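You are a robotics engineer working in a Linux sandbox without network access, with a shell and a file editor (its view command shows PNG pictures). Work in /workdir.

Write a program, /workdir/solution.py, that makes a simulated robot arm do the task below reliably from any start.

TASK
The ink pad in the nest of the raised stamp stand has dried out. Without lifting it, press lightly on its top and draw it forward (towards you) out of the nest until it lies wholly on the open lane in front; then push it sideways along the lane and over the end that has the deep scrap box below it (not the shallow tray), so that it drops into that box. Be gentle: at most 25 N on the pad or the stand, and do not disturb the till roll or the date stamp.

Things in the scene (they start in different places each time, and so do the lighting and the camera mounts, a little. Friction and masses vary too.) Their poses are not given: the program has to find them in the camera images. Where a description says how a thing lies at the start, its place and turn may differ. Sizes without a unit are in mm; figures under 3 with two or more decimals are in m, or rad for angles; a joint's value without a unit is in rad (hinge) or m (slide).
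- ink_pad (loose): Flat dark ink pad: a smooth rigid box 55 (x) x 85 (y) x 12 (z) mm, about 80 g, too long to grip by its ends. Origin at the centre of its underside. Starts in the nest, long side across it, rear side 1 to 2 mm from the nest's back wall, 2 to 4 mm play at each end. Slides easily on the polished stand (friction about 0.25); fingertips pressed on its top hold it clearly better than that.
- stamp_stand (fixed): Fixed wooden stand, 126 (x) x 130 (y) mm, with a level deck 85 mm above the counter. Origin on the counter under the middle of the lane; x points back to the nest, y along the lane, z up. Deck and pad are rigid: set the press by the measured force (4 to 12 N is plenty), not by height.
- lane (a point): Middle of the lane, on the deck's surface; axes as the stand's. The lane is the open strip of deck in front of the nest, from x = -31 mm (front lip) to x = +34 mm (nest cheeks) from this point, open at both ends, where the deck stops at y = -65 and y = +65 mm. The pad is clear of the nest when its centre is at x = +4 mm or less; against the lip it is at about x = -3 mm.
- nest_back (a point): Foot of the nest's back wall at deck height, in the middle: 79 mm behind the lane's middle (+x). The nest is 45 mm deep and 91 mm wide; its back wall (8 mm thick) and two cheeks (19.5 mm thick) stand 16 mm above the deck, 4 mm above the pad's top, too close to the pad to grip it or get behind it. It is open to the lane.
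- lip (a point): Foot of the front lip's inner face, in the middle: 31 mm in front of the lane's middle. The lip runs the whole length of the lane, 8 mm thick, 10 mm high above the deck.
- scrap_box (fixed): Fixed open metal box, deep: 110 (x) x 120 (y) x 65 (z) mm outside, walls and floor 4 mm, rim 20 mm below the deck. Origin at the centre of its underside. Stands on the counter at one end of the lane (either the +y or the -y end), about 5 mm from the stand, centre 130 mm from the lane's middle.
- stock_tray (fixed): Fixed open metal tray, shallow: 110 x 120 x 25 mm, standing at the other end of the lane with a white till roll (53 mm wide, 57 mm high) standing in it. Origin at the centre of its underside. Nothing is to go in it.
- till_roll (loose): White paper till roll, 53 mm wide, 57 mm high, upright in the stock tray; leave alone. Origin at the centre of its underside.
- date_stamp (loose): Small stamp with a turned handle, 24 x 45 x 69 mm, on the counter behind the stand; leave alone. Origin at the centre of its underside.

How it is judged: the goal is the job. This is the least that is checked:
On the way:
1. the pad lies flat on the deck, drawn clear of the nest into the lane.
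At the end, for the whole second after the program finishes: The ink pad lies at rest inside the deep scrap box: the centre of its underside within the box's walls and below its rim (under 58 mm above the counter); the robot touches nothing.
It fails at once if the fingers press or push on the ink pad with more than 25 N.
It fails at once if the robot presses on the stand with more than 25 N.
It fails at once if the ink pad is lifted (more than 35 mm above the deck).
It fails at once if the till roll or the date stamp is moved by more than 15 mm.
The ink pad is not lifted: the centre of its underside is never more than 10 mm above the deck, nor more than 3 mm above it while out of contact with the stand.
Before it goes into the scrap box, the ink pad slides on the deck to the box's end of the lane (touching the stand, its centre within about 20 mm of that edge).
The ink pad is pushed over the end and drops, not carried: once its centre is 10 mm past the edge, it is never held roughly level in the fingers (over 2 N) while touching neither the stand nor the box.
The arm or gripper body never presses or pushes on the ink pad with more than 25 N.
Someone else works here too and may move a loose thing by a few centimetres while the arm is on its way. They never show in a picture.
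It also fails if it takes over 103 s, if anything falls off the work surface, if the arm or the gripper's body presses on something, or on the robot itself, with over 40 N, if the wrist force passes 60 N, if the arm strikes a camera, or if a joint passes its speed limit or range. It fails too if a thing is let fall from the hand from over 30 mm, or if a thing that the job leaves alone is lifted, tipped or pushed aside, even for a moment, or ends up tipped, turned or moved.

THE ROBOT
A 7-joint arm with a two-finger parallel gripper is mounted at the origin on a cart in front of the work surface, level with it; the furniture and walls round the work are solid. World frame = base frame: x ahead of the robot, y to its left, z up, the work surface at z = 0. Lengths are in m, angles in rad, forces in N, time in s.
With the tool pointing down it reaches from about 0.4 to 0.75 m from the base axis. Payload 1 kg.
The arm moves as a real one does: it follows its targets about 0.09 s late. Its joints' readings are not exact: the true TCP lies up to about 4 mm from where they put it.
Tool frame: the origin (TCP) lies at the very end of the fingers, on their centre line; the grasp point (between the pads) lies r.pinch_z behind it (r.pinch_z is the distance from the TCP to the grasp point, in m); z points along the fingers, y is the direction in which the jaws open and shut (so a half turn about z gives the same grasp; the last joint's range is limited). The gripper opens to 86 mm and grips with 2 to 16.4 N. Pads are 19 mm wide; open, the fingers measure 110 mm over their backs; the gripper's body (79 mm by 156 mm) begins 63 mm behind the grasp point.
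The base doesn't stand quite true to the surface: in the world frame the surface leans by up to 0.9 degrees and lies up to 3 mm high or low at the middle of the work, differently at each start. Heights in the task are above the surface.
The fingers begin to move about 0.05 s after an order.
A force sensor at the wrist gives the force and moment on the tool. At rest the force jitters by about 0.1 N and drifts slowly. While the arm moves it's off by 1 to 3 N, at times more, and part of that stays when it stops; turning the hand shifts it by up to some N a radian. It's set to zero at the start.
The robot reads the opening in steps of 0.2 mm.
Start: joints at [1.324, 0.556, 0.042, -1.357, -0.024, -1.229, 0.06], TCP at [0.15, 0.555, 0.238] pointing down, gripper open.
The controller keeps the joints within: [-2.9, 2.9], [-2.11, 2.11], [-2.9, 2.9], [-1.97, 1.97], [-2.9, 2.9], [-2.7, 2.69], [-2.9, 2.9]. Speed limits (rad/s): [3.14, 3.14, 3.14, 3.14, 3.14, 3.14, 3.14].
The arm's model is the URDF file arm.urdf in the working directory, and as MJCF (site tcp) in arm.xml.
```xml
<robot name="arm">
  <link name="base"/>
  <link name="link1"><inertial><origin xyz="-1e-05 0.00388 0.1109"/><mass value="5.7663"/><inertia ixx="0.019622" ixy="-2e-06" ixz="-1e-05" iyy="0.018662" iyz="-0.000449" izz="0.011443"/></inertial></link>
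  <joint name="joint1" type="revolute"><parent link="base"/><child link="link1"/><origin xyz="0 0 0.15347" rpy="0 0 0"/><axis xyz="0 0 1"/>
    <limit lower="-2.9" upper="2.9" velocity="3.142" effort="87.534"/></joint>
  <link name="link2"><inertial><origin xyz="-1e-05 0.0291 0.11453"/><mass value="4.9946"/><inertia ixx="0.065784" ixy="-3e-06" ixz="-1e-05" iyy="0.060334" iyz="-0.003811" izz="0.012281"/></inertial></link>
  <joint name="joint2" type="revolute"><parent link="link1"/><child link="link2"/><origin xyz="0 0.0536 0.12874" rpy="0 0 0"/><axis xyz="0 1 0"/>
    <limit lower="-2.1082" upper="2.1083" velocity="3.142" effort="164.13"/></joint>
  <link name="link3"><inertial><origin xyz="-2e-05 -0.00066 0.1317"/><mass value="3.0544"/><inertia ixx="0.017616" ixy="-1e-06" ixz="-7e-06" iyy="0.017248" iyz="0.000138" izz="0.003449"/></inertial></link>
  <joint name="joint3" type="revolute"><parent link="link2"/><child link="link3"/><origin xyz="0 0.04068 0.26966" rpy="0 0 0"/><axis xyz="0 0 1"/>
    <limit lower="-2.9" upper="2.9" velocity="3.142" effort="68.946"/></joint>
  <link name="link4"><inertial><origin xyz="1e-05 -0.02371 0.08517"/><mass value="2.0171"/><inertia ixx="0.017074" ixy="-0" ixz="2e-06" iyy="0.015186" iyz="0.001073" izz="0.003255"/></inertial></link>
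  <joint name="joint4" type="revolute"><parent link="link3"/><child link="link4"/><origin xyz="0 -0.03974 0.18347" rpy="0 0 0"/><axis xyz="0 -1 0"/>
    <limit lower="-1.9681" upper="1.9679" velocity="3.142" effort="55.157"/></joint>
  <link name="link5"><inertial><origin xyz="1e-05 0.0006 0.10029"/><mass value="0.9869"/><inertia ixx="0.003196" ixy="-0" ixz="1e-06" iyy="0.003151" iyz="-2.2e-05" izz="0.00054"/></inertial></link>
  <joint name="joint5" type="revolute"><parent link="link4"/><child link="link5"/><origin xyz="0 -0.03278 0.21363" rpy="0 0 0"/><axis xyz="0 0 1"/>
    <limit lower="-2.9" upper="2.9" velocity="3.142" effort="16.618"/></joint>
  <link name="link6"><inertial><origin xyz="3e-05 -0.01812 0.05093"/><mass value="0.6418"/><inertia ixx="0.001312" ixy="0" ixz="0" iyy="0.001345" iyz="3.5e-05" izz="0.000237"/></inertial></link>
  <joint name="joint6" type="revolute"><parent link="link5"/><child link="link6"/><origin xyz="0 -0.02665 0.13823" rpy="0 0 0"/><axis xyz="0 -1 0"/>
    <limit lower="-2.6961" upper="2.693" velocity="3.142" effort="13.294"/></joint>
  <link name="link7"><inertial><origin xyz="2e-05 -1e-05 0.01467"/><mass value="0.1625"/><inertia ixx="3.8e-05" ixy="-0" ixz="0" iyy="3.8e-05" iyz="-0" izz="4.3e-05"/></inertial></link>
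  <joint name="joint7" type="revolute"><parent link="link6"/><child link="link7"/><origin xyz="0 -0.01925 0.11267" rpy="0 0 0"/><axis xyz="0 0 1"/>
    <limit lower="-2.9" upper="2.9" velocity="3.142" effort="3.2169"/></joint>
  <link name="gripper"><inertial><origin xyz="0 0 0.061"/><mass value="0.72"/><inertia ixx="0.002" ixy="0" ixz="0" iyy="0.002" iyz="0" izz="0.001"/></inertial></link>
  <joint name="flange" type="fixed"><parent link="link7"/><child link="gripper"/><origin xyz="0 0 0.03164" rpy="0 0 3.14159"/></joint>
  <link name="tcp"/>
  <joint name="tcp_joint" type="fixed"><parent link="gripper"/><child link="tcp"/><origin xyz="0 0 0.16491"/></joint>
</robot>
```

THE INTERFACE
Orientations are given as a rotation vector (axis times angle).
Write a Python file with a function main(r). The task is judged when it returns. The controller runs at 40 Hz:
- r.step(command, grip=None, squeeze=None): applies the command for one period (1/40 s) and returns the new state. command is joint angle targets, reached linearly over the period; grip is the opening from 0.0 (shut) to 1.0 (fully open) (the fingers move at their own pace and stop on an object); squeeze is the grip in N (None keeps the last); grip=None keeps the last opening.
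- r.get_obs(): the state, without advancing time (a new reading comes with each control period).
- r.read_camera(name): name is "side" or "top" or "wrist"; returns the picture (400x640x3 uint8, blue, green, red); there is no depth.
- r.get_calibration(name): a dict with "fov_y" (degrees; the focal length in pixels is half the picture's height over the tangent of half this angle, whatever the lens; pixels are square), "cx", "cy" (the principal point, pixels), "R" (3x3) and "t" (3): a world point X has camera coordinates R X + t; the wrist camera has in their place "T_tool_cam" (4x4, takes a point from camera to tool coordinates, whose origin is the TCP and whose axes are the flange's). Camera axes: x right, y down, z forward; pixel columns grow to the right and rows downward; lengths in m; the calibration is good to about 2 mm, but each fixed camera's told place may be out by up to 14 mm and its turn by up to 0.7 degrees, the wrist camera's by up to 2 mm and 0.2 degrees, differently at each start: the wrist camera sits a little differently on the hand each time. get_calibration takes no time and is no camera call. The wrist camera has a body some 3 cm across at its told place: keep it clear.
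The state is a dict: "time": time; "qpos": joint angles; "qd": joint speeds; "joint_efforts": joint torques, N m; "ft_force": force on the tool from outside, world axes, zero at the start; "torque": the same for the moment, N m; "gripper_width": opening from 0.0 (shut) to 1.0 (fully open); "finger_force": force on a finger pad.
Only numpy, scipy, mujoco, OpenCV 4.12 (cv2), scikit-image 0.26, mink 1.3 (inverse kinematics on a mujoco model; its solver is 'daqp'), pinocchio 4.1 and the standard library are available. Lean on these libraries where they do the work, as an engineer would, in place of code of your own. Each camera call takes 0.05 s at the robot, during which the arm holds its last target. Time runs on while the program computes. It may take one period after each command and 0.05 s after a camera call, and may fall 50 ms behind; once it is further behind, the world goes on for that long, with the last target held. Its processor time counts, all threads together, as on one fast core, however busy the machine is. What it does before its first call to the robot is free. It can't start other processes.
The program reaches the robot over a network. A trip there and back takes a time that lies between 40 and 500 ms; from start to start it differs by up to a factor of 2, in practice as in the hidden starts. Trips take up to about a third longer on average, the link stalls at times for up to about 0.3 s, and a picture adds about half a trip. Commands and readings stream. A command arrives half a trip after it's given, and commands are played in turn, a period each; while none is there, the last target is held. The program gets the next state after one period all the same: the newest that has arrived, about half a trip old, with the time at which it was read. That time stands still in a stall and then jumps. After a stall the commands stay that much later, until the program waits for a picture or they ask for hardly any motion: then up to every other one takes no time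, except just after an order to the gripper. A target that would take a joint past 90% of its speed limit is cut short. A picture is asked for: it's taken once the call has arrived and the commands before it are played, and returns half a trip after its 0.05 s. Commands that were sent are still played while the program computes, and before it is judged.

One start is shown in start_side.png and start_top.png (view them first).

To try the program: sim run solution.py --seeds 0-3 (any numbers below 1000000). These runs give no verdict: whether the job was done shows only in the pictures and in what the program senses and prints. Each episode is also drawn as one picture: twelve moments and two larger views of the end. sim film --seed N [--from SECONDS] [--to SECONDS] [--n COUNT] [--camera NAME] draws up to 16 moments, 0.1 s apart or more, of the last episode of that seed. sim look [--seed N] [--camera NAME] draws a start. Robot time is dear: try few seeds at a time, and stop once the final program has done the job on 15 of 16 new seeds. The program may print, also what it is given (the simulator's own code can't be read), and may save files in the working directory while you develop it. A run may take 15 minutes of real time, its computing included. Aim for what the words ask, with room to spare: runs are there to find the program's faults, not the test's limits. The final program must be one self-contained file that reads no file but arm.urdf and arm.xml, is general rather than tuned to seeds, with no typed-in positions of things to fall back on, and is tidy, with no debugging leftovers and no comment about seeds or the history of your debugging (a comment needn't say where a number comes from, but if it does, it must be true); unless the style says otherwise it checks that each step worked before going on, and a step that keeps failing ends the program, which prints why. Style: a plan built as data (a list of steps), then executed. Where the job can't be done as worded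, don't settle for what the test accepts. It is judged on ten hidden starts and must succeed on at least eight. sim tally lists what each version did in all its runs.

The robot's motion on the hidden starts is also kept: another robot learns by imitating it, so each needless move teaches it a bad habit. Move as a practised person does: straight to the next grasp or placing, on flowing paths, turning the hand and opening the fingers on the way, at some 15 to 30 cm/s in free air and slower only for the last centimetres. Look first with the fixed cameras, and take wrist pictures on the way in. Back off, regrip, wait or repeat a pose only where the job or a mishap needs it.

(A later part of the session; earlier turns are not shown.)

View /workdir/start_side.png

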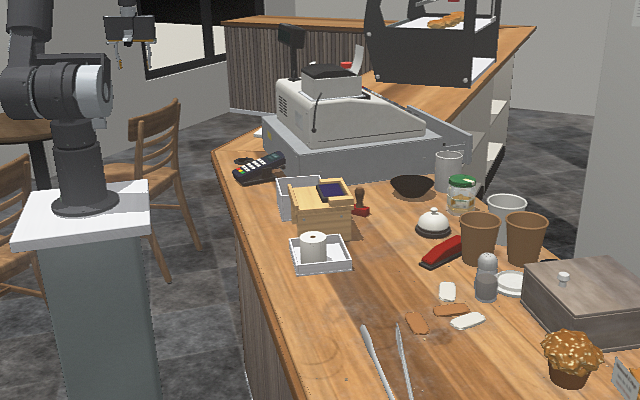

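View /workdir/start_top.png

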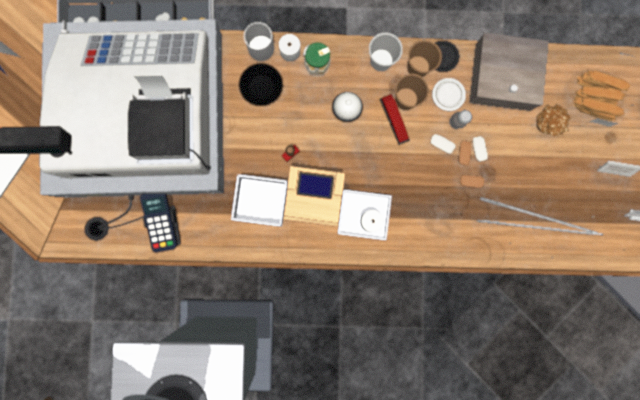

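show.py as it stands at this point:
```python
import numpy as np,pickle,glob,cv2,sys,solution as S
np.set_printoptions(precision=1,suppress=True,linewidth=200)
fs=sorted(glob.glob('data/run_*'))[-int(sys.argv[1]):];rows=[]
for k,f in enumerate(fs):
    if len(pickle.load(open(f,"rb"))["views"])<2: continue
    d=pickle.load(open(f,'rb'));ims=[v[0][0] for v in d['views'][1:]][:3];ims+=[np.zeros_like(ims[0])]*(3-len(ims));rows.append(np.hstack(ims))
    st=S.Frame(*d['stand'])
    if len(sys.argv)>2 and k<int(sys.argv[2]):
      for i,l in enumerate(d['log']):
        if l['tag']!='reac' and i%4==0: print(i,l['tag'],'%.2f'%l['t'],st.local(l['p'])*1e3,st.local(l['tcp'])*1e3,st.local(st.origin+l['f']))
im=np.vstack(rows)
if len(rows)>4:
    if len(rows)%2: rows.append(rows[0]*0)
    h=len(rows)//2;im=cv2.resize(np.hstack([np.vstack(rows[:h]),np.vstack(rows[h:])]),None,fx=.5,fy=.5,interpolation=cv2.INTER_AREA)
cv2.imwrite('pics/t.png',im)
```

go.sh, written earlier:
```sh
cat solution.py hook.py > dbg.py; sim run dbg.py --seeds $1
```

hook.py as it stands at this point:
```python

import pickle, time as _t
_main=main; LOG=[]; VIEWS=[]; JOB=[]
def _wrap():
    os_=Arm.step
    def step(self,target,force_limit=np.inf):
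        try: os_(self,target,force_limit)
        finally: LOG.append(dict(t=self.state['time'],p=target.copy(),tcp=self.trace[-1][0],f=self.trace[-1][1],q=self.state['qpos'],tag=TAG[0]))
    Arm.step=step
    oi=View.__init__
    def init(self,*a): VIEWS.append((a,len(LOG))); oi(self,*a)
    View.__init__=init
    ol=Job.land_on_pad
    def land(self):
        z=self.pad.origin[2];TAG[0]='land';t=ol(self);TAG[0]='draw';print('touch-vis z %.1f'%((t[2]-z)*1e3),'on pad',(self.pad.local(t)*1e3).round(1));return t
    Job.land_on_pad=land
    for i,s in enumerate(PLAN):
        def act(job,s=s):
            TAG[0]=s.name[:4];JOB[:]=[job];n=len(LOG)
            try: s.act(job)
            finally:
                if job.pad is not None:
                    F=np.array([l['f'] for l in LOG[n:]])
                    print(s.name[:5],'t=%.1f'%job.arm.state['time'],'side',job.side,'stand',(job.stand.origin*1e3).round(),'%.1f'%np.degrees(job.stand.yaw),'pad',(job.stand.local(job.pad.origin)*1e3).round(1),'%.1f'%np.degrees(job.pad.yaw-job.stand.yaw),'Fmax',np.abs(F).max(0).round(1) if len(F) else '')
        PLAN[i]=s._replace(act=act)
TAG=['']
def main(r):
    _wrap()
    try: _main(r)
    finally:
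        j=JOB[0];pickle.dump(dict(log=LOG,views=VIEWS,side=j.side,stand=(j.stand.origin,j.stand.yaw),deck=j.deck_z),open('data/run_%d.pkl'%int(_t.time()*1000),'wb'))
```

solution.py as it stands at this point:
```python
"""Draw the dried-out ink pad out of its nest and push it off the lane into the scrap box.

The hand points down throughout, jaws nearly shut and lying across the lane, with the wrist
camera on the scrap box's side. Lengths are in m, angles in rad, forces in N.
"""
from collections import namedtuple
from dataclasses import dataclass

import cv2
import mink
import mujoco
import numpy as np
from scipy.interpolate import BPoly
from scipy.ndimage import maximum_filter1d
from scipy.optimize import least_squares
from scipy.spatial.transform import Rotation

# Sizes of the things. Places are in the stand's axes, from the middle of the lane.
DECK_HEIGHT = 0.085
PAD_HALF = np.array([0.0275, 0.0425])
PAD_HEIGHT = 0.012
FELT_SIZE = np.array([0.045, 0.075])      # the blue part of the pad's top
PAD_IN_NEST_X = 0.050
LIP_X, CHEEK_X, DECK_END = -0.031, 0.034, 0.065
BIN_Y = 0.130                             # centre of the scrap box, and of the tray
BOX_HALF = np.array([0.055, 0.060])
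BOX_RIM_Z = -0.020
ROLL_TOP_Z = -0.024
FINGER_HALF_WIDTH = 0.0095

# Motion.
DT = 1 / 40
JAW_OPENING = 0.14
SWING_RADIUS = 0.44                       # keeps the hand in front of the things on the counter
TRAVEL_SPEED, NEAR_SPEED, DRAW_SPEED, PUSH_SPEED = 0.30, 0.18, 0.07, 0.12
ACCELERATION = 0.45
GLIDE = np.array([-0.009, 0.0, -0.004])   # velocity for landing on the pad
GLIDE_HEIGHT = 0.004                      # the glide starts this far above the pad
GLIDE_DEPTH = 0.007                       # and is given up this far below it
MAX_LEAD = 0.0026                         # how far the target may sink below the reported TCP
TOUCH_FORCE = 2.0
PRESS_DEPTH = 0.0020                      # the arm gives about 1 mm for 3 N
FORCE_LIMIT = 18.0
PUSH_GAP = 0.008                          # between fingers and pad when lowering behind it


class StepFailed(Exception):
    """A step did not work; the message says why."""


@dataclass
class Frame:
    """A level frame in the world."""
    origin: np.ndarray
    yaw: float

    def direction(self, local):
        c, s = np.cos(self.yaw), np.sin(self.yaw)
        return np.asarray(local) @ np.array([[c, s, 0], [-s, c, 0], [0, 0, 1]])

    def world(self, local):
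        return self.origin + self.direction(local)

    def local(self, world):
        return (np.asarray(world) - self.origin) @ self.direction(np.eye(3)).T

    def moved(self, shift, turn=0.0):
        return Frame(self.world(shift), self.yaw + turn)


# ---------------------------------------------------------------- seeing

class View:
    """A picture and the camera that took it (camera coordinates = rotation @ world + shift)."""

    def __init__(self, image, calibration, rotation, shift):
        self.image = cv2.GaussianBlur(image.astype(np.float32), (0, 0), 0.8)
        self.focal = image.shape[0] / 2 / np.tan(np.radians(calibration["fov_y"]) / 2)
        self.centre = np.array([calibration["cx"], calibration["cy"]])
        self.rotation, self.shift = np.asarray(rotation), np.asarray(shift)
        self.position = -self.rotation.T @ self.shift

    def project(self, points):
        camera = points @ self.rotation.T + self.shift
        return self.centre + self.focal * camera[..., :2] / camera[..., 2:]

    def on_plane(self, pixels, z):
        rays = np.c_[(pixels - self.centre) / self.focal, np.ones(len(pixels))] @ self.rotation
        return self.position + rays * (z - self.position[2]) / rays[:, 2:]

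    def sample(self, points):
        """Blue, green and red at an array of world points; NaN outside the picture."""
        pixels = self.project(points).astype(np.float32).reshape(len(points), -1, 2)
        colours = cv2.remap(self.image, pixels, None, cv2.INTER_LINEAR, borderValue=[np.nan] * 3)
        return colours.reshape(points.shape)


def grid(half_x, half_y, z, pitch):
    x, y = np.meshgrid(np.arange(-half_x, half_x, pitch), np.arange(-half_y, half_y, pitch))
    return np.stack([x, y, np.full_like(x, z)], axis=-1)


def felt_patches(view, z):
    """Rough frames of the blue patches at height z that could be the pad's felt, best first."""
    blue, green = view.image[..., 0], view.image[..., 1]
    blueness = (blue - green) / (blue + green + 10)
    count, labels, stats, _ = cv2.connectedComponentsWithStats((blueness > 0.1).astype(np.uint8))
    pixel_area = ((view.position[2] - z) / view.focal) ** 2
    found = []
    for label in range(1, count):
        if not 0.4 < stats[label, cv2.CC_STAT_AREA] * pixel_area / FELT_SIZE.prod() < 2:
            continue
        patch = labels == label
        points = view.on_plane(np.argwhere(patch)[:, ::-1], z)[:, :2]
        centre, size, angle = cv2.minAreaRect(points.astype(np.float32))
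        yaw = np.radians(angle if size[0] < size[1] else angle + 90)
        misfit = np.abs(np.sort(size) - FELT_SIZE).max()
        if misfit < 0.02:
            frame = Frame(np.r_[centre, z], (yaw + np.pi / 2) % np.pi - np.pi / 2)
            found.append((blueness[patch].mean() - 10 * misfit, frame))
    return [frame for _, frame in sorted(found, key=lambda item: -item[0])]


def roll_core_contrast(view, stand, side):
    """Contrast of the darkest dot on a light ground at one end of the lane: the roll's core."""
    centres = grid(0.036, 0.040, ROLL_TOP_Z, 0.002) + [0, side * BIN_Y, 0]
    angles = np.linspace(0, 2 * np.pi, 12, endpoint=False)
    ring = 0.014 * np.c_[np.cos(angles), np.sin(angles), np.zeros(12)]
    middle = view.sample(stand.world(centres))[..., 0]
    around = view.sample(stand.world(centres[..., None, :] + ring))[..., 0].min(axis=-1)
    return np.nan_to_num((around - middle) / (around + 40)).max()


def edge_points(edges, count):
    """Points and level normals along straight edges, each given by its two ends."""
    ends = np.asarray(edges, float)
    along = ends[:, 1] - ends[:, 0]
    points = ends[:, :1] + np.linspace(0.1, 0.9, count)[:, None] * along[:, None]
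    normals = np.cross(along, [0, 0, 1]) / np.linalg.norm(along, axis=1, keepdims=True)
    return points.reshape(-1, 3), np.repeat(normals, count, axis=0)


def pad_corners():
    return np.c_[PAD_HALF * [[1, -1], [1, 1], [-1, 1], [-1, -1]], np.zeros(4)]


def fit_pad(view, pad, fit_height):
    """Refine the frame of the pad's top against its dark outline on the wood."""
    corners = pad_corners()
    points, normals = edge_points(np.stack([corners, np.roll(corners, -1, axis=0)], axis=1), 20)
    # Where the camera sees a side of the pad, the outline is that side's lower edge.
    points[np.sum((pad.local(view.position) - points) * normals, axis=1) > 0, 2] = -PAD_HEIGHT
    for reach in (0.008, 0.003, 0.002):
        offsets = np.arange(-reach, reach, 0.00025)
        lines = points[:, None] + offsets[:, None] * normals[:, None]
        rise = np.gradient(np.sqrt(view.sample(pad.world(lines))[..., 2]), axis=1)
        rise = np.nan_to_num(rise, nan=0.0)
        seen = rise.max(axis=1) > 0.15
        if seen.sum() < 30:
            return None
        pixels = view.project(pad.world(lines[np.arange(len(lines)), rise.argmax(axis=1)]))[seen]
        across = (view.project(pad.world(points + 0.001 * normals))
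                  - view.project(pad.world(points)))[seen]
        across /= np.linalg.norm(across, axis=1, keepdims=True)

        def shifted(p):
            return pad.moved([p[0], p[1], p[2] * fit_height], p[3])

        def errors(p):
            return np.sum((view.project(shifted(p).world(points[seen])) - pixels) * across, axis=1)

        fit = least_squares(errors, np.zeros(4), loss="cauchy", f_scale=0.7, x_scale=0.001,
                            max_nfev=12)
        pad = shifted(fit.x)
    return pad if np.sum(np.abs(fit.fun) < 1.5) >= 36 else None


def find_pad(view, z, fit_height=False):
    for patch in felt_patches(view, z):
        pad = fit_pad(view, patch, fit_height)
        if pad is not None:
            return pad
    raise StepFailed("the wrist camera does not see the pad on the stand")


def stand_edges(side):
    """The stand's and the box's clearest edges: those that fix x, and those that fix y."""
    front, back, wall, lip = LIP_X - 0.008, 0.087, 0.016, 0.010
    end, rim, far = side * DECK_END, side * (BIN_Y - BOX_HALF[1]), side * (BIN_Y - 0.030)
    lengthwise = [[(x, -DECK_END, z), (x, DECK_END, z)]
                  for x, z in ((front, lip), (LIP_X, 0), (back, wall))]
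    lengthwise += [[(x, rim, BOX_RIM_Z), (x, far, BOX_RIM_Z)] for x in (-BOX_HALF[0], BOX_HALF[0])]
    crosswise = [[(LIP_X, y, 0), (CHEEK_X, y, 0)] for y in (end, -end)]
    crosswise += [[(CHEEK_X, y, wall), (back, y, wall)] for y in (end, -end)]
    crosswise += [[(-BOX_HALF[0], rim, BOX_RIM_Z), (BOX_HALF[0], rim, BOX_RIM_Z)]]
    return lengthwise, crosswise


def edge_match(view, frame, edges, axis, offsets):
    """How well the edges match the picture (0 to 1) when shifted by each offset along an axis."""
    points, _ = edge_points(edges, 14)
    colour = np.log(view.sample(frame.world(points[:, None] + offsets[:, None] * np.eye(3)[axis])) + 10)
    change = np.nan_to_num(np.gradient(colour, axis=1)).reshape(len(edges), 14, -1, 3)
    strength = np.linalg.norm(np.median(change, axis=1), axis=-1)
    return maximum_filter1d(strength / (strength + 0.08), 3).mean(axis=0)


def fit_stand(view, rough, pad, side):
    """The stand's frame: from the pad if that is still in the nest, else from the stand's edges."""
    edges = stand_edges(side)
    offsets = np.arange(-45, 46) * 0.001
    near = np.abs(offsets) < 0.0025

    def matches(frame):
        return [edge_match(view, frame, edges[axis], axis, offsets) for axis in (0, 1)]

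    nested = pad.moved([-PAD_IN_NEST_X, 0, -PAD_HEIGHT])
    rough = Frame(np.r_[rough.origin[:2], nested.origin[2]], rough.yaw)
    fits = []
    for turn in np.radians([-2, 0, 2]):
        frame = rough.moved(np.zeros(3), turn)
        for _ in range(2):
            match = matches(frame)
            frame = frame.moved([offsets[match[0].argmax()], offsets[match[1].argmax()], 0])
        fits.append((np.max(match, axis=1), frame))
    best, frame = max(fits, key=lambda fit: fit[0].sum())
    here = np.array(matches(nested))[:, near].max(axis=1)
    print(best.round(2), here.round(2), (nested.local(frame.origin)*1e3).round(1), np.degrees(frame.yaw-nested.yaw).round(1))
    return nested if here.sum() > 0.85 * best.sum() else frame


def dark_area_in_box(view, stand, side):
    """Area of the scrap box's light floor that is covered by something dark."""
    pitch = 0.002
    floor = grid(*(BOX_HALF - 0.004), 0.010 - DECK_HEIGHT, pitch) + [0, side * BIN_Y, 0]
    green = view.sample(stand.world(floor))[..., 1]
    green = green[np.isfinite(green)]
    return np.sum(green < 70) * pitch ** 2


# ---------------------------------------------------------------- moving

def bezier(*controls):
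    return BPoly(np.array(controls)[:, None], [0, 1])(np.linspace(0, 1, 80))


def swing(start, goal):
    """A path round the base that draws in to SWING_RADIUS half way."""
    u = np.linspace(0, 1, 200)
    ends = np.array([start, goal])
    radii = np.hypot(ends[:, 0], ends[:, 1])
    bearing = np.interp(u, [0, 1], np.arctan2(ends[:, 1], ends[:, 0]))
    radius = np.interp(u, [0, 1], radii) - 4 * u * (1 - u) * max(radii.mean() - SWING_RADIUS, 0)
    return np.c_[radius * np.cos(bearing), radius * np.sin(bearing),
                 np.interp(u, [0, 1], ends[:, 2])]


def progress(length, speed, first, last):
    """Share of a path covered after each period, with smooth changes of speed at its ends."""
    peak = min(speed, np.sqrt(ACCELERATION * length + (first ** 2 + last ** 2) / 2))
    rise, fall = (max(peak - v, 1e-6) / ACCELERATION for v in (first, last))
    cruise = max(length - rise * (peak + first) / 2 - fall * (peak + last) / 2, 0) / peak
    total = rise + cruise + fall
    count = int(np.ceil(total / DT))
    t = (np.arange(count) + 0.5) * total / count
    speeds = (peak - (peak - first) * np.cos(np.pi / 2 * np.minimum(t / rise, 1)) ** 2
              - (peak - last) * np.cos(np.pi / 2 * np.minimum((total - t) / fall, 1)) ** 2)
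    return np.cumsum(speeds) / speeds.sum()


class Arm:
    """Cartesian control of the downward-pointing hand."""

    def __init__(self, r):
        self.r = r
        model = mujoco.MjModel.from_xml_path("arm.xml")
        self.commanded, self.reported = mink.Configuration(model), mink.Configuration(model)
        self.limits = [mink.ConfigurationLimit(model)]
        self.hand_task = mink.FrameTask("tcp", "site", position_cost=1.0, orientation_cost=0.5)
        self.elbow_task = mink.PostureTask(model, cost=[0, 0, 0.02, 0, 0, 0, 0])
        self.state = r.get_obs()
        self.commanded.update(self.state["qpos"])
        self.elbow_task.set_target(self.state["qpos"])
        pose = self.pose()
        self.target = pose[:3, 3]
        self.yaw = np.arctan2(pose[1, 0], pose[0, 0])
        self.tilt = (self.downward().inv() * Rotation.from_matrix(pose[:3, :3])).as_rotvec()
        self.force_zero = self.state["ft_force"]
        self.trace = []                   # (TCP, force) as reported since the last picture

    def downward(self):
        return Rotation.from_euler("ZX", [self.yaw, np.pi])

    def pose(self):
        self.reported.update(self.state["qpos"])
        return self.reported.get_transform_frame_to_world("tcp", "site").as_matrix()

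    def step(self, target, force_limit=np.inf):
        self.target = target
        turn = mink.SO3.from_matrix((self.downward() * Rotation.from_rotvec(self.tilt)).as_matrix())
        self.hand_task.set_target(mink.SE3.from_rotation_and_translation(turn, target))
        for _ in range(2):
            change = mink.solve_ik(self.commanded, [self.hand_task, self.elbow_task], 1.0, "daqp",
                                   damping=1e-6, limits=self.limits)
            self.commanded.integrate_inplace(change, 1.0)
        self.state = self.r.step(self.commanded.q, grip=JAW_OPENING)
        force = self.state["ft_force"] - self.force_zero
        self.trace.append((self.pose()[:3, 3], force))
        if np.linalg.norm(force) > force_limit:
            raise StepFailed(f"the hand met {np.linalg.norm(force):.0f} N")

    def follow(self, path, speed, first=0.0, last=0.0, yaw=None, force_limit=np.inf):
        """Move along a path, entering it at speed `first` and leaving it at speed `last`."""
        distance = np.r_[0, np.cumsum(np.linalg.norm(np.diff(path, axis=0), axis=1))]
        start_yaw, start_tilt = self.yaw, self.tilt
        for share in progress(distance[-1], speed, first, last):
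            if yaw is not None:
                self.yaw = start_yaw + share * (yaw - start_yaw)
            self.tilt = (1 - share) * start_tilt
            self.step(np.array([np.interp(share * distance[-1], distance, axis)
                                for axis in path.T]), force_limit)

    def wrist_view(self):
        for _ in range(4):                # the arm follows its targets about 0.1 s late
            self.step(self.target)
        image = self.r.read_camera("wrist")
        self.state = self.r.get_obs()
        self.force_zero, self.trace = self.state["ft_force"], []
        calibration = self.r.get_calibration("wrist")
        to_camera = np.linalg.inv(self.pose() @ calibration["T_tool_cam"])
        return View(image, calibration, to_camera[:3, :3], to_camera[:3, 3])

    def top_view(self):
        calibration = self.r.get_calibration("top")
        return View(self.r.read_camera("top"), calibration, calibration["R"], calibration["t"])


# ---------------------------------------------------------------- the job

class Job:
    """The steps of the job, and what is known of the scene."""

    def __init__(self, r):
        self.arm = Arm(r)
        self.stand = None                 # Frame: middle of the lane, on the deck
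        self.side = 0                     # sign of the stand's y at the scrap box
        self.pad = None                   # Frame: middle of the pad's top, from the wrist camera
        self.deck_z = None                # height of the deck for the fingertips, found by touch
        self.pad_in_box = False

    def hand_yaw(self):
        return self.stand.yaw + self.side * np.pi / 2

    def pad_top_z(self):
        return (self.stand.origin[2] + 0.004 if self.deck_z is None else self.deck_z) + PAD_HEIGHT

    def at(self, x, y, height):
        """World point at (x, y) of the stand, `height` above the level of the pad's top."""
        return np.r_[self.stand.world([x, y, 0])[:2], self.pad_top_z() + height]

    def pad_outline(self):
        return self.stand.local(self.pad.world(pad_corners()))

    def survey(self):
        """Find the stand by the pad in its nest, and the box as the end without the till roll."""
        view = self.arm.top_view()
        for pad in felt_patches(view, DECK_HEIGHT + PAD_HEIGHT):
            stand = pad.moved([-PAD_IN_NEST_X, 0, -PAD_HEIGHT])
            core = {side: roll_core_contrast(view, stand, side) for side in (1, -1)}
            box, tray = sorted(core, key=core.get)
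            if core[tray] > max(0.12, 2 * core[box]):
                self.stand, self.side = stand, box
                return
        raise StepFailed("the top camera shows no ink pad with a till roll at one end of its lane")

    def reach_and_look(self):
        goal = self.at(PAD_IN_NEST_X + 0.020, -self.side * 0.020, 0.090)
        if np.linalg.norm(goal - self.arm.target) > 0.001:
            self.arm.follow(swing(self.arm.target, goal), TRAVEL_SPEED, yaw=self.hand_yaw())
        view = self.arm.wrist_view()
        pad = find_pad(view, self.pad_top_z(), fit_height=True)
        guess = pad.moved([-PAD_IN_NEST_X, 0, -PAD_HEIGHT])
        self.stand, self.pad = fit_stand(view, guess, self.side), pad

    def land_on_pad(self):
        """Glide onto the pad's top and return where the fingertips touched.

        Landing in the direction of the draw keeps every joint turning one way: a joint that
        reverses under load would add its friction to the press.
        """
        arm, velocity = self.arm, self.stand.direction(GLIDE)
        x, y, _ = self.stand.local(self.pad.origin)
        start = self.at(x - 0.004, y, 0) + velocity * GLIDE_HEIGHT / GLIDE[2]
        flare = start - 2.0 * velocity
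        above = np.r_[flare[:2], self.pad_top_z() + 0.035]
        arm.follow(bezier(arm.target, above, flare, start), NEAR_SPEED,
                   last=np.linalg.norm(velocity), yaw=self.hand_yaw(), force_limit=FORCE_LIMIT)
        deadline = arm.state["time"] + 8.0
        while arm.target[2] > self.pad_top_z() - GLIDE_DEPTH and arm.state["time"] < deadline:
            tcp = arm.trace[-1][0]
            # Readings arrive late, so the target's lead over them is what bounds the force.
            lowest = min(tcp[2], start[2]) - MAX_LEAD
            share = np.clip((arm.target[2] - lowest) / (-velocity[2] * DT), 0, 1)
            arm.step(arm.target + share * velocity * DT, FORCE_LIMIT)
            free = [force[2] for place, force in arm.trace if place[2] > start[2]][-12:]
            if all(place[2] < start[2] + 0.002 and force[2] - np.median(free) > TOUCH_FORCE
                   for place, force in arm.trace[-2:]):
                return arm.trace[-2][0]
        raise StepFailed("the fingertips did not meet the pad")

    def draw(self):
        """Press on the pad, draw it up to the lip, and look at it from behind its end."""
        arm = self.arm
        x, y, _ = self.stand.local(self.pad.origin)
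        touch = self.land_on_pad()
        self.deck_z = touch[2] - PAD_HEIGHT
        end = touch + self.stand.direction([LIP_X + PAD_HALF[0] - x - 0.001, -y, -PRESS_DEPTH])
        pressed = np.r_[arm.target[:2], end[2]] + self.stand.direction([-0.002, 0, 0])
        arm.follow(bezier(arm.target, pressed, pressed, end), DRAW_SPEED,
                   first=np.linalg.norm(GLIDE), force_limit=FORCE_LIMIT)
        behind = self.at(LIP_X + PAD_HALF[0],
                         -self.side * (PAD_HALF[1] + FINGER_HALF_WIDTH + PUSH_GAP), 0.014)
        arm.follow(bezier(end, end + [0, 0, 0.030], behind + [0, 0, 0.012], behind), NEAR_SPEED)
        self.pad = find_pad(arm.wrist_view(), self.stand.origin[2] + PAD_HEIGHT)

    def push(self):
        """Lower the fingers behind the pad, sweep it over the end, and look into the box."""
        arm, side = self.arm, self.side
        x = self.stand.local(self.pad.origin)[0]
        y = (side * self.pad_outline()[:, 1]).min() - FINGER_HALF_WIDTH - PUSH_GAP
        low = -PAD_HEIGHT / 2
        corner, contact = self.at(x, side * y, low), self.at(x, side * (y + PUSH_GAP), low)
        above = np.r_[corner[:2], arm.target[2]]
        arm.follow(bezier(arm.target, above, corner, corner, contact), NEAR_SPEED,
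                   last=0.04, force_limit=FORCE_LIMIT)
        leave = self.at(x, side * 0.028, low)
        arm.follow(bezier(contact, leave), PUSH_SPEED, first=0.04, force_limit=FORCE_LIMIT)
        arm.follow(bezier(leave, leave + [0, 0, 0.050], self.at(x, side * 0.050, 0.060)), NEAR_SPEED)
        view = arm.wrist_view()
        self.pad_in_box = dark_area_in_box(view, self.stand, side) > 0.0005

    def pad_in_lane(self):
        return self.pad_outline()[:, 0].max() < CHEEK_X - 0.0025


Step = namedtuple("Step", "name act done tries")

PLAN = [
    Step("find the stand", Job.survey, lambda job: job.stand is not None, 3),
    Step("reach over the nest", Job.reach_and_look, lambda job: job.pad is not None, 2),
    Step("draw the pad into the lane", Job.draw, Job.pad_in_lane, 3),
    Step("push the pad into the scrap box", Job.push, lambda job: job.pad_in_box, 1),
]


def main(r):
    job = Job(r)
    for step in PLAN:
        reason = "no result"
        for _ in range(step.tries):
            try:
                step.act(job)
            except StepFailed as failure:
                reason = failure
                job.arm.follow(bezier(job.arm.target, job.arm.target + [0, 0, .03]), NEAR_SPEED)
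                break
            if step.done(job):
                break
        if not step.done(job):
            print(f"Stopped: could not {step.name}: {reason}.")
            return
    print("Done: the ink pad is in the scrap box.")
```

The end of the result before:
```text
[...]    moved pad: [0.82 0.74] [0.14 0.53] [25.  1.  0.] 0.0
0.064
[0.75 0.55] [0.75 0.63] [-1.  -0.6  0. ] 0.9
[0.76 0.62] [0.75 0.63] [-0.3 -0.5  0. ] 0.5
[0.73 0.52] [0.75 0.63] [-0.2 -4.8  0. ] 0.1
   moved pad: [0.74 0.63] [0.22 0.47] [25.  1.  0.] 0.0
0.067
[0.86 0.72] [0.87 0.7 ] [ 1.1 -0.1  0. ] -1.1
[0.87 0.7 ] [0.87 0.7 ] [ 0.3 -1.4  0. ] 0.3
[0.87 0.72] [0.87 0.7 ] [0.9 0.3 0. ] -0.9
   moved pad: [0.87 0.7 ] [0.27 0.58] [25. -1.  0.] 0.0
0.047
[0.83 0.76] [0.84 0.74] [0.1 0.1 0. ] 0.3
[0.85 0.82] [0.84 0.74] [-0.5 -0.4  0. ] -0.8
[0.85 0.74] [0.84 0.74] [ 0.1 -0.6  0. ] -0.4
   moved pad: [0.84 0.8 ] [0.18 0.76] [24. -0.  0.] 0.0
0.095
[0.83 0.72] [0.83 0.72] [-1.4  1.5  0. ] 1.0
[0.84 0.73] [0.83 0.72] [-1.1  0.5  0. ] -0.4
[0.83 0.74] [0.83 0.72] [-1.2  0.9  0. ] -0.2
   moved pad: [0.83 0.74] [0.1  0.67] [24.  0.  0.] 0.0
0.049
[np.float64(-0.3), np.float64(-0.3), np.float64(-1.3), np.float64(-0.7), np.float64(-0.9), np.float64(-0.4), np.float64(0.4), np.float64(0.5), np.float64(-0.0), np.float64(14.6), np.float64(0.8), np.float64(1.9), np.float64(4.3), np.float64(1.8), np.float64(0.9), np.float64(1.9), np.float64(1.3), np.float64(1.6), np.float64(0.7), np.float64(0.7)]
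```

```bash
cd /workdir; python - <<'E'
s=open('solution.py').read()
a=s.index("    here = np.array(matches(nested))");b=s.index("def dark_area_in_box")
s=s[:a]+'''    return nested if matches(nested)[0][near].max() > 0.7 * best[0] else frame


'''+s[b:]
s=s.replace('''    colour = np.log(view.sample(frame.world(points[:, None] + offsets[:, None] * np.eye(3)[axis])) + 10)
''','''    lines = points[:, None] + offsets[:, None] * np.eye(3)[axis]
    colour = np.log(view.sample(frame.world(lines)) + 10)
''')
s=s.replace("    return np.sum(green < 70) * pitch ** 2","    return np.sum(green < 0.35 * np.percentile(green, 90)) * pitch ** 2")
a=s.index("def find_pad");b=s.index("def stand_edges")
s=s[:a]+'''def find_pad(view, stand, fit_height=False):
    """The frame of the pad's top, or None if no pad is seen lying on the deck."""
    z = stand.origin[2] + PAD_HEIGHT
    for patch in felt_patches(view, z):
        pad = fit_pad(view, patch, fit_height)
        if pad is not None and abs(pad.origin[2] - z) < 0.02:
            return pad
    return None


'''+s[b:]
a=s.index("def swing");b=s.index("def progress")
s=s[:a]+'''def swing(start, goal):
    """A path round the base, drawn in and raised where it passes straight ahead."""
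    ends = np.array([start, goal])
    first, last = np.arctan2(ends[:, 1], ends[:, 0])
    bearing = np.linspace(first, last, 200)
    end = (bearing * first < 0).astype(int)
    weight = (bearing / np.array([first, last])[end]) ** 2
    radius = SWING_RADIUS + weight * (np.hypot(ends[end, 0], ends[end, 1]) - SWING_RADIUS)
    height = SWING_HEIGHT + weight * (ends[end, 2] - SWING_HEIGHT)
    return np.c_[radius * np.cos(bearing), radius * np.sin(bearing), height]


'''+s[b:]
a=s.index("# Motion.");b=s.index("class StepFailed")
s=s[:a]+'''# Motion.
DT = 1 / 40
JAW_OPENING = 0.14
SWING_RADIUS, SWING_HEIGHT = 0.42, 0.27   # keep the hand clear of the till on the counter
TRAVEL_SPEED, NEAR_SPEED = 0.29, 0.18
DRAW_SPEED, PUSH_SPEED = 0.07, 0.12
EASY_SPEED = 0.035                        # for meeting the pad's end and tipping it over the edge
ACCELERATION = 0.45
LOOK_HEIGHT = 0.090                       # heights here are above the pad's top
GLIDE_HEIGHT, GLIDE_DEPTH = 0.005, 0.006  # where the glide onto the pad starts and is given up
GLIDE = np.array([-0.009, 0.0, -0.004])   # its velocity
MAX_LEAD = 0.0026                         # how far the target may sink below the reported TCP
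PRESS_DEPTH = 0.002                       # the arm gives about 1 mm for 3 N
PUSH_GAP = 0.008                          # between fingers and pad when lowering behind it
TOUCH_FORCE, FORCE_LIMIT = 2.0, 18.0


'''+s[b:]
s=s.replace("PAD_IN_NEST_X = 0.050\n","OUTLINE_DEPTH = 0.005                     # the pad's fitted outline lies this far below its top\nPAD_IN_NEST_X = 0.050\n")
s=s.replace('''        force = self.state["ft_force"] - self.force_zero
        self.trace.append((self.pose()[:3, 3], force))
        if np.linalg.norm(force) > force_limit:
            raise StepFailed(f"the hand met {np.linalg.norm(force):.0f} N")
''','''        self.trace.append((self.pose()[:3, 3], self.state["ft_force"] - self.force_zero))
        lasting = min(np.linalg.norm(force) for _, force in self.trace[-3:])
        if lasting > force_limit:
            raise StepFailed(f"the hand met {lasting:.0f} N")
''')
s=s[:s.index("class Job:")]+'''class Job:
    """The steps of the job, and what is known of the scene."""

    def __init__(self, r):
        self.arm = Arm(r)
        self.stand = None                 # Frame: middle of the lane, on the deck
        self.side = 0                     # sign of the stand's y at the scrap box
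        self.pad = None                   # Frame: the pad's top, as the wrist camera last saw it
        self.touch_z = None               # height at which the fingertips met the pad's top
        self.pad_in_box = False

    def hand_yaw(self):
        return self.stand.yaw + self.side * np.pi / 2

    def at(self, x, y, height):
        """World point at (x, y) of the stand, `height` above the level of the pad's top."""
        seen_z = self.stand.origin[2] + PAD_HEIGHT + OUTLINE_DEPTH
        top_z = seen_z if self.touch_z is None else self.touch_z
        return np.r_[self.stand.world([x, y, 0])[:2], top_z + height]

    def look_point(self):
        """Behind the pad, as it will be drawn, and with the fingers out of the camera's way."""
        return self.at(PAD_IN_NEST_X + 0.015, -self.side * 0.030, LOOK_HEIGHT)

    def pad_outline(self):
        return self.stand.local(self.pad.world(pad_corners()))

    def stand_found(self):
        return self.stand is not None

    def pad_found(self):
        return self.pad is not None

    def pad_in_lane(self):
        return self.pad_found() and self.pad_outline()[:, 0].max() < CHEEK_X - 0.0025

    def pad_dropped(self):
        return self.pad_in_box

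    def survey(self):
        """Find the stand by the pad in its nest, and the box as the end without the till roll."""
        view = self.arm.top_view()
        for pad in felt_patches(view, DECK_HEIGHT + PAD_HEIGHT):
            stand = pad.moved([-PAD_IN_NEST_X, 0, -PAD_HEIGHT])
            core = {side: roll_core_contrast(view, stand, side) for side in (1, -1)}
            box, tray = sorted(core, key=core.get)
            if core[tray] > max(0.10, 2 * core[box]):
                self.stand, self.side = stand, box
                return
        raise StepFailed("the top camera shows no ink pad with a till roll at one end of its lane")

    def reach_and_look(self):
        """Bring the wrist camera over the nest and locate the pad and the stand with it."""
        arm, goal = self.arm, self.look_point()
        distance = np.linalg.norm(goal - arm.target)
        if distance > 0.001:
            path = swing(arm.target, goal) if distance > 0.25 else bezier(arm.target, goal)
            arm.follow(path, TRAVEL_SPEED, yaw=self.hand_yaw())
        view = arm.wrist_view()
        self.pad = find_pad(view, self.stand, fit_height=True)
        if self.pad is None:
            raise StepFailed("the wrist camera does not see the pad on the stand")
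        self.stand = fit_stand(view, self.stand, self.pad, self.side)

    def land_on_pad(self):
        """Glide onto the pad's top and return where the fingertips touched.

        Landing in the direction of the draw keeps every joint turning one way: a joint that
        reverses under load would add its friction to the press.
        """
        self.touch_z = None
        arm, velocity = self.arm, self.stand.direction(GLIDE)
        x, y, _ = self.stand.local(self.pad.origin)
        aim = self.at(x - 0.008, y, 0)
        start = aim + velocity * GLIDE_HEIGHT / GLIDE[2]
        flare = start - 2.0 * velocity
        arm.follow(bezier(arm.target, flare + [0, 0, 0.020], flare, start), NEAR_SPEED,
                   last=np.linalg.norm(velocity), yaw=self.hand_yaw(), force_limit=FORCE_LIMIT)
        deadline = arm.state["time"] + 8.0
        while arm.trace[-1][0][2] > aim[2] - GLIDE_DEPTH and arm.state["time"] < deadline:
            # Readings arrive late, so the target's lead over them is what bounds the force.
            lowest = min(arm.trace[-1][0][2], start[2]) - MAX_LEAD
            share = np.clip((arm.target[2] - lowest) / (-velocity[2] * DT), 0, 1)
            arm.step(arm.target + share * velocity * DT, FORCE_LIMIT)
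            free = np.median([force[2] for tcp, force in arm.trace if tcp[2] > start[2]][-12:])
            if all(tcp[2] < start[2] + 0.002 and force[2] - free > TOUCH_FORCE
                   for tcp, force in arm.trace[-2:]):
                self.touch_z = arm.trace[-2][0][2]
                return arm.trace[-2][0]
        raise StepFailed("the fingertips did not meet the pad")

    def draw(self):
        """Press on the pad, draw it up to the lip, and look at it from behind its end."""
        if self.pad is None:
            self.reach_and_look()
        arm, lane_x = self.arm, LIP_X + PAD_HALF[0]
        x, y, _ = self.stand.local(self.pad.origin)
        end = self.land_on_pad() + self.stand.direction([lane_x - x - 0.001, -y, -PRESS_DEPTH])
        pressed = np.r_[arm.target[:2], end[2]] + self.stand.direction([-0.002, 0, 0])
        arm.follow(bezier(arm.target, pressed, pressed, end), DRAW_SPEED,
                   first=np.linalg.norm(GLIDE), force_limit=FORCE_LIMIT)
        behind = self.at(lane_x, -self.side * (PAD_HALF[1] + FINGER_HALF_WIDTH + PUSH_GAP), 0.014)
        arm.follow(bezier(end, end + [0, 0, 0.030], behind + [0, 0, 0.012], behind), NEAR_SPEED)
        self.pad = find_pad(arm.wrist_view(), self.stand)

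    def push(self):
        """Lower the fingers behind the pad, push it over the end, and look into the box."""
        if self.pad is None:
            self.reach_and_look()
        if not self.pad_in_lane():
            raise StepFailed("the pad is not clear of the nest")
        arm, x = self.arm, self.stand.local(self.pad.origin)[0]

        def in_lane(along, above_deck):
            return self.at(x, self.side * along, above_deck - PAD_HEIGHT)

        # The hand dips a few millimetres as it turns from lowering to pushing, so it starts high.
        tail = (self.side * self.pad_outline()[:, 1]).min() - FINGER_HALF_WIDTH
        corner, contact = in_lane(tail - PUSH_GAP, 0.010), in_lane(tail, 0.008)
        above = np.r_[corner[:2], arm.target[2]]
        if np.linalg.norm(above - arm.target) > 0.010:
            arm.follow(bezier(arm.target, above), NEAR_SPEED, yaw=self.hand_yaw())
        arm.follow(bezier(arm.target, above, corner, corner, contact), NEAR_SPEED,
                   last=EASY_SPEED, force_limit=FORCE_LIMIT)
        # Eased over the edge, the pad tends to turn over and land flat, not lean on the wall.
        balance = max(DECK_END - PAD_HALF[1] - FINGER_HALF_WIDTH, tail + 0.012)
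        brink, over = in_lane(balance - 0.010, 0.0065), in_lane(balance + 0.011, 0.0065)
        arm.follow(bezier(contact, brink), PUSH_SPEED, first=EASY_SPEED, last=EASY_SPEED,
                   force_limit=FORCE_LIMIT)
        arm.follow(bezier(brink, over), EASY_SPEED, first=EASY_SPEED, force_limit=FORCE_LIMIT)
        arm.follow(bezier(over, over + [0, 0, 0.055], in_lane(0.050, 0.072)), NEAR_SPEED)
        view = arm.wrist_view()
        self.pad = find_pad(view, self.stand)
        self.pad_in_box = (self.pad is None
                           and dark_area_in_box(view, self.stand, self.side) > 0.0005)

    def back_off(self):
        """After a mishap: lift the hand clear and forget where the pad was."""
        self.pad = None
        if self.stand is not None and self.look_point()[2] > self.arm.target[2] + 0.001:
            clear = np.r_[self.arm.target[:2], self.look_point()[2]]
            self.arm.follow(bezier(self.arm.target, clear), NEAR_SPEED)


Step = namedtuple("Step", "name act done tries")

PLAN = [
    Step("find the stand", Job.survey, Job.stand_found, tries=3),
    Step("locate the pad from above", Job.reach_and_look, Job.pad_found, tries=2),
    Step("draw the pad into the lane", Job.draw, Job.pad_in_lane, tries=3),
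    Step("push the pad into the scrap box", Job.push, Job.pad_dropped, tries=3),
]


def main(r):
    job = Job(r)
    for step in PLAN:
        for _ in range(step.tries):
            if step.done(job):
                break
            reason = "the wrist picture does not show it done"
            try:
                step.act(job)
            except StepFailed as failure:
                reason = str(failure)
                job.back_off()
        if not step.done(job):
            print(f"Stopped: could not {step.name}: {reason}.")
            return
    print("Done: the ink pad is in the scrap box.")
'''
open('solution.py','w').write(s)
h=open('hook.py').read()
h=h.replace("deck=j.deck_z","deck=j.touch_z")
h=h.replace("                if job.pad is not None:\n","""                if s.name[:4]=='push': print('push t=%.1f'%job.arm.state['time'],'min clearance %.1f'%(1e3*(min(l['tcp'][2] for l in LOG[n:])-job.at(0,0,-.012)[2])),'Fmax',np.abs([l['f'] for l in LOG[n:]]).max(0).round(1))
                if job.pad is not None:\n""")
open('hook.py','w').write(h)
E
sed -i "s/'reac'/'loca'/" show.py
sh go.sh 2-5; python show.py 4
```

View /workdir/pics/t.png

```text
seed 2: ran (14.54 s)
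  peaks (forces smoothed over 0.04 s; joint_speed as a share of its limit): {'wrist_N': 7.61, 'joint_speed': 0.22}
  printed:
    locat t=5.0 side -1 stand [ 478. -350.   81.] -11.1 pad [50.  0. 12.] 0.0 Fmax [3.9 1.6 2.4]
    touch-vis z 5.0 on pad [-8.9 -0.1  5. ]
    draw  t=10.1 side -1 stand [ 478. -350.   81.] -11.1 pad [-2.6  0.6 12. ] 0.3 Fmax [2.6 1.4 6.5]
    push t=13.1 min clearance 5.5 Fmax [0.9 1.9 1.7]
    Done: the ink pad is in the scrap box.
seed 3: ran (14.71 s)
  peaks (forces smoothed over 0.04 s; joint_speed as a share of its limit): {'wrist_N': 7.49, 'joint_speed': 0.22}
  printed:
    locat t=5.1 side -1 stand [ 438. -349.   78.] 1.3 pad [50.  0. 12.] 0.0 Fmax [1.9 3.  1.4]
    touch-vis z 5.4 on pad [-7.7 -0.3  5.4]
    draw  t=10.1 side -1 stand [ 438. -349.   78.] 1.3 pad [-2.9 -0.4 12. ] 0.3 Fmax [2.3 1.7 7.6]
    push t=13.2 min clearance 5.4 Fmax [1.5 1.9 2. ]
    Done: the ink pad is in the scrap box.
seed 4: ran (16.32 s)
  peaks (forces smoothed over 0.04 s; joint_speed as a share of its limit): {'wrist_N': 7.31, 'joint_speed': 0.23}
  printed:
    locat t=5.9 side -1 stand [ 491. -405.   84.] -10.9 pad [50. -0. 12.] 0.0 Fmax [4.7 8.4 1.8]
    touch-vis z 5.9 on pad [-6.7  0.   5.9]
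    draw  t=11.4 side -1 stand [ 491. -405.   84.] -10.9 pad [-3.   0.4 12. ] -0.0 Fmax [ 2.8  1.9 11.4]
    push t=14.8 min clearance 5.2 Fmax [0.8 1.1 1.9]
    Done: the ink pad is in the scrap box.
seed 5: ran (15.27 s)
  peaks (forces smoothed over 0.04 s; joint_speed as a share of its limit): {'wrist_N': 7.4, 'joint_speed': 0.27}
  printed:
    locat t=5.5 side 1 stand [ 492. -407.   80.] -6.1 pad [50.  0. 12.] 0.0 Fmax [3.  3.3 2.2]
    touch-vis z 5.1 on pad [-8.4  0.   5.1]
    draw  t=10.7 side 1 stand [ 492. -407.   80.] -6.1 pad [-2.2 -1.9 12. ] -0.1 Fmax [2.3 1.9 7. ]
    push t=13.8 min clearance 2.9 Fmax [1.3 1.1 1.5]
    Done: the ink pad is in the scrap box.
seed 2 drawn, picture: /workdir/pics/film_18_2.png
seed 3 drawn, picture: /workdir/pics/film_18_3.png
seed 4 drawn, picture: /workdir/pics/film_18_4.png
seed 5 drawn, picture: /workdir/pics/film_18_5.png
4 run
```

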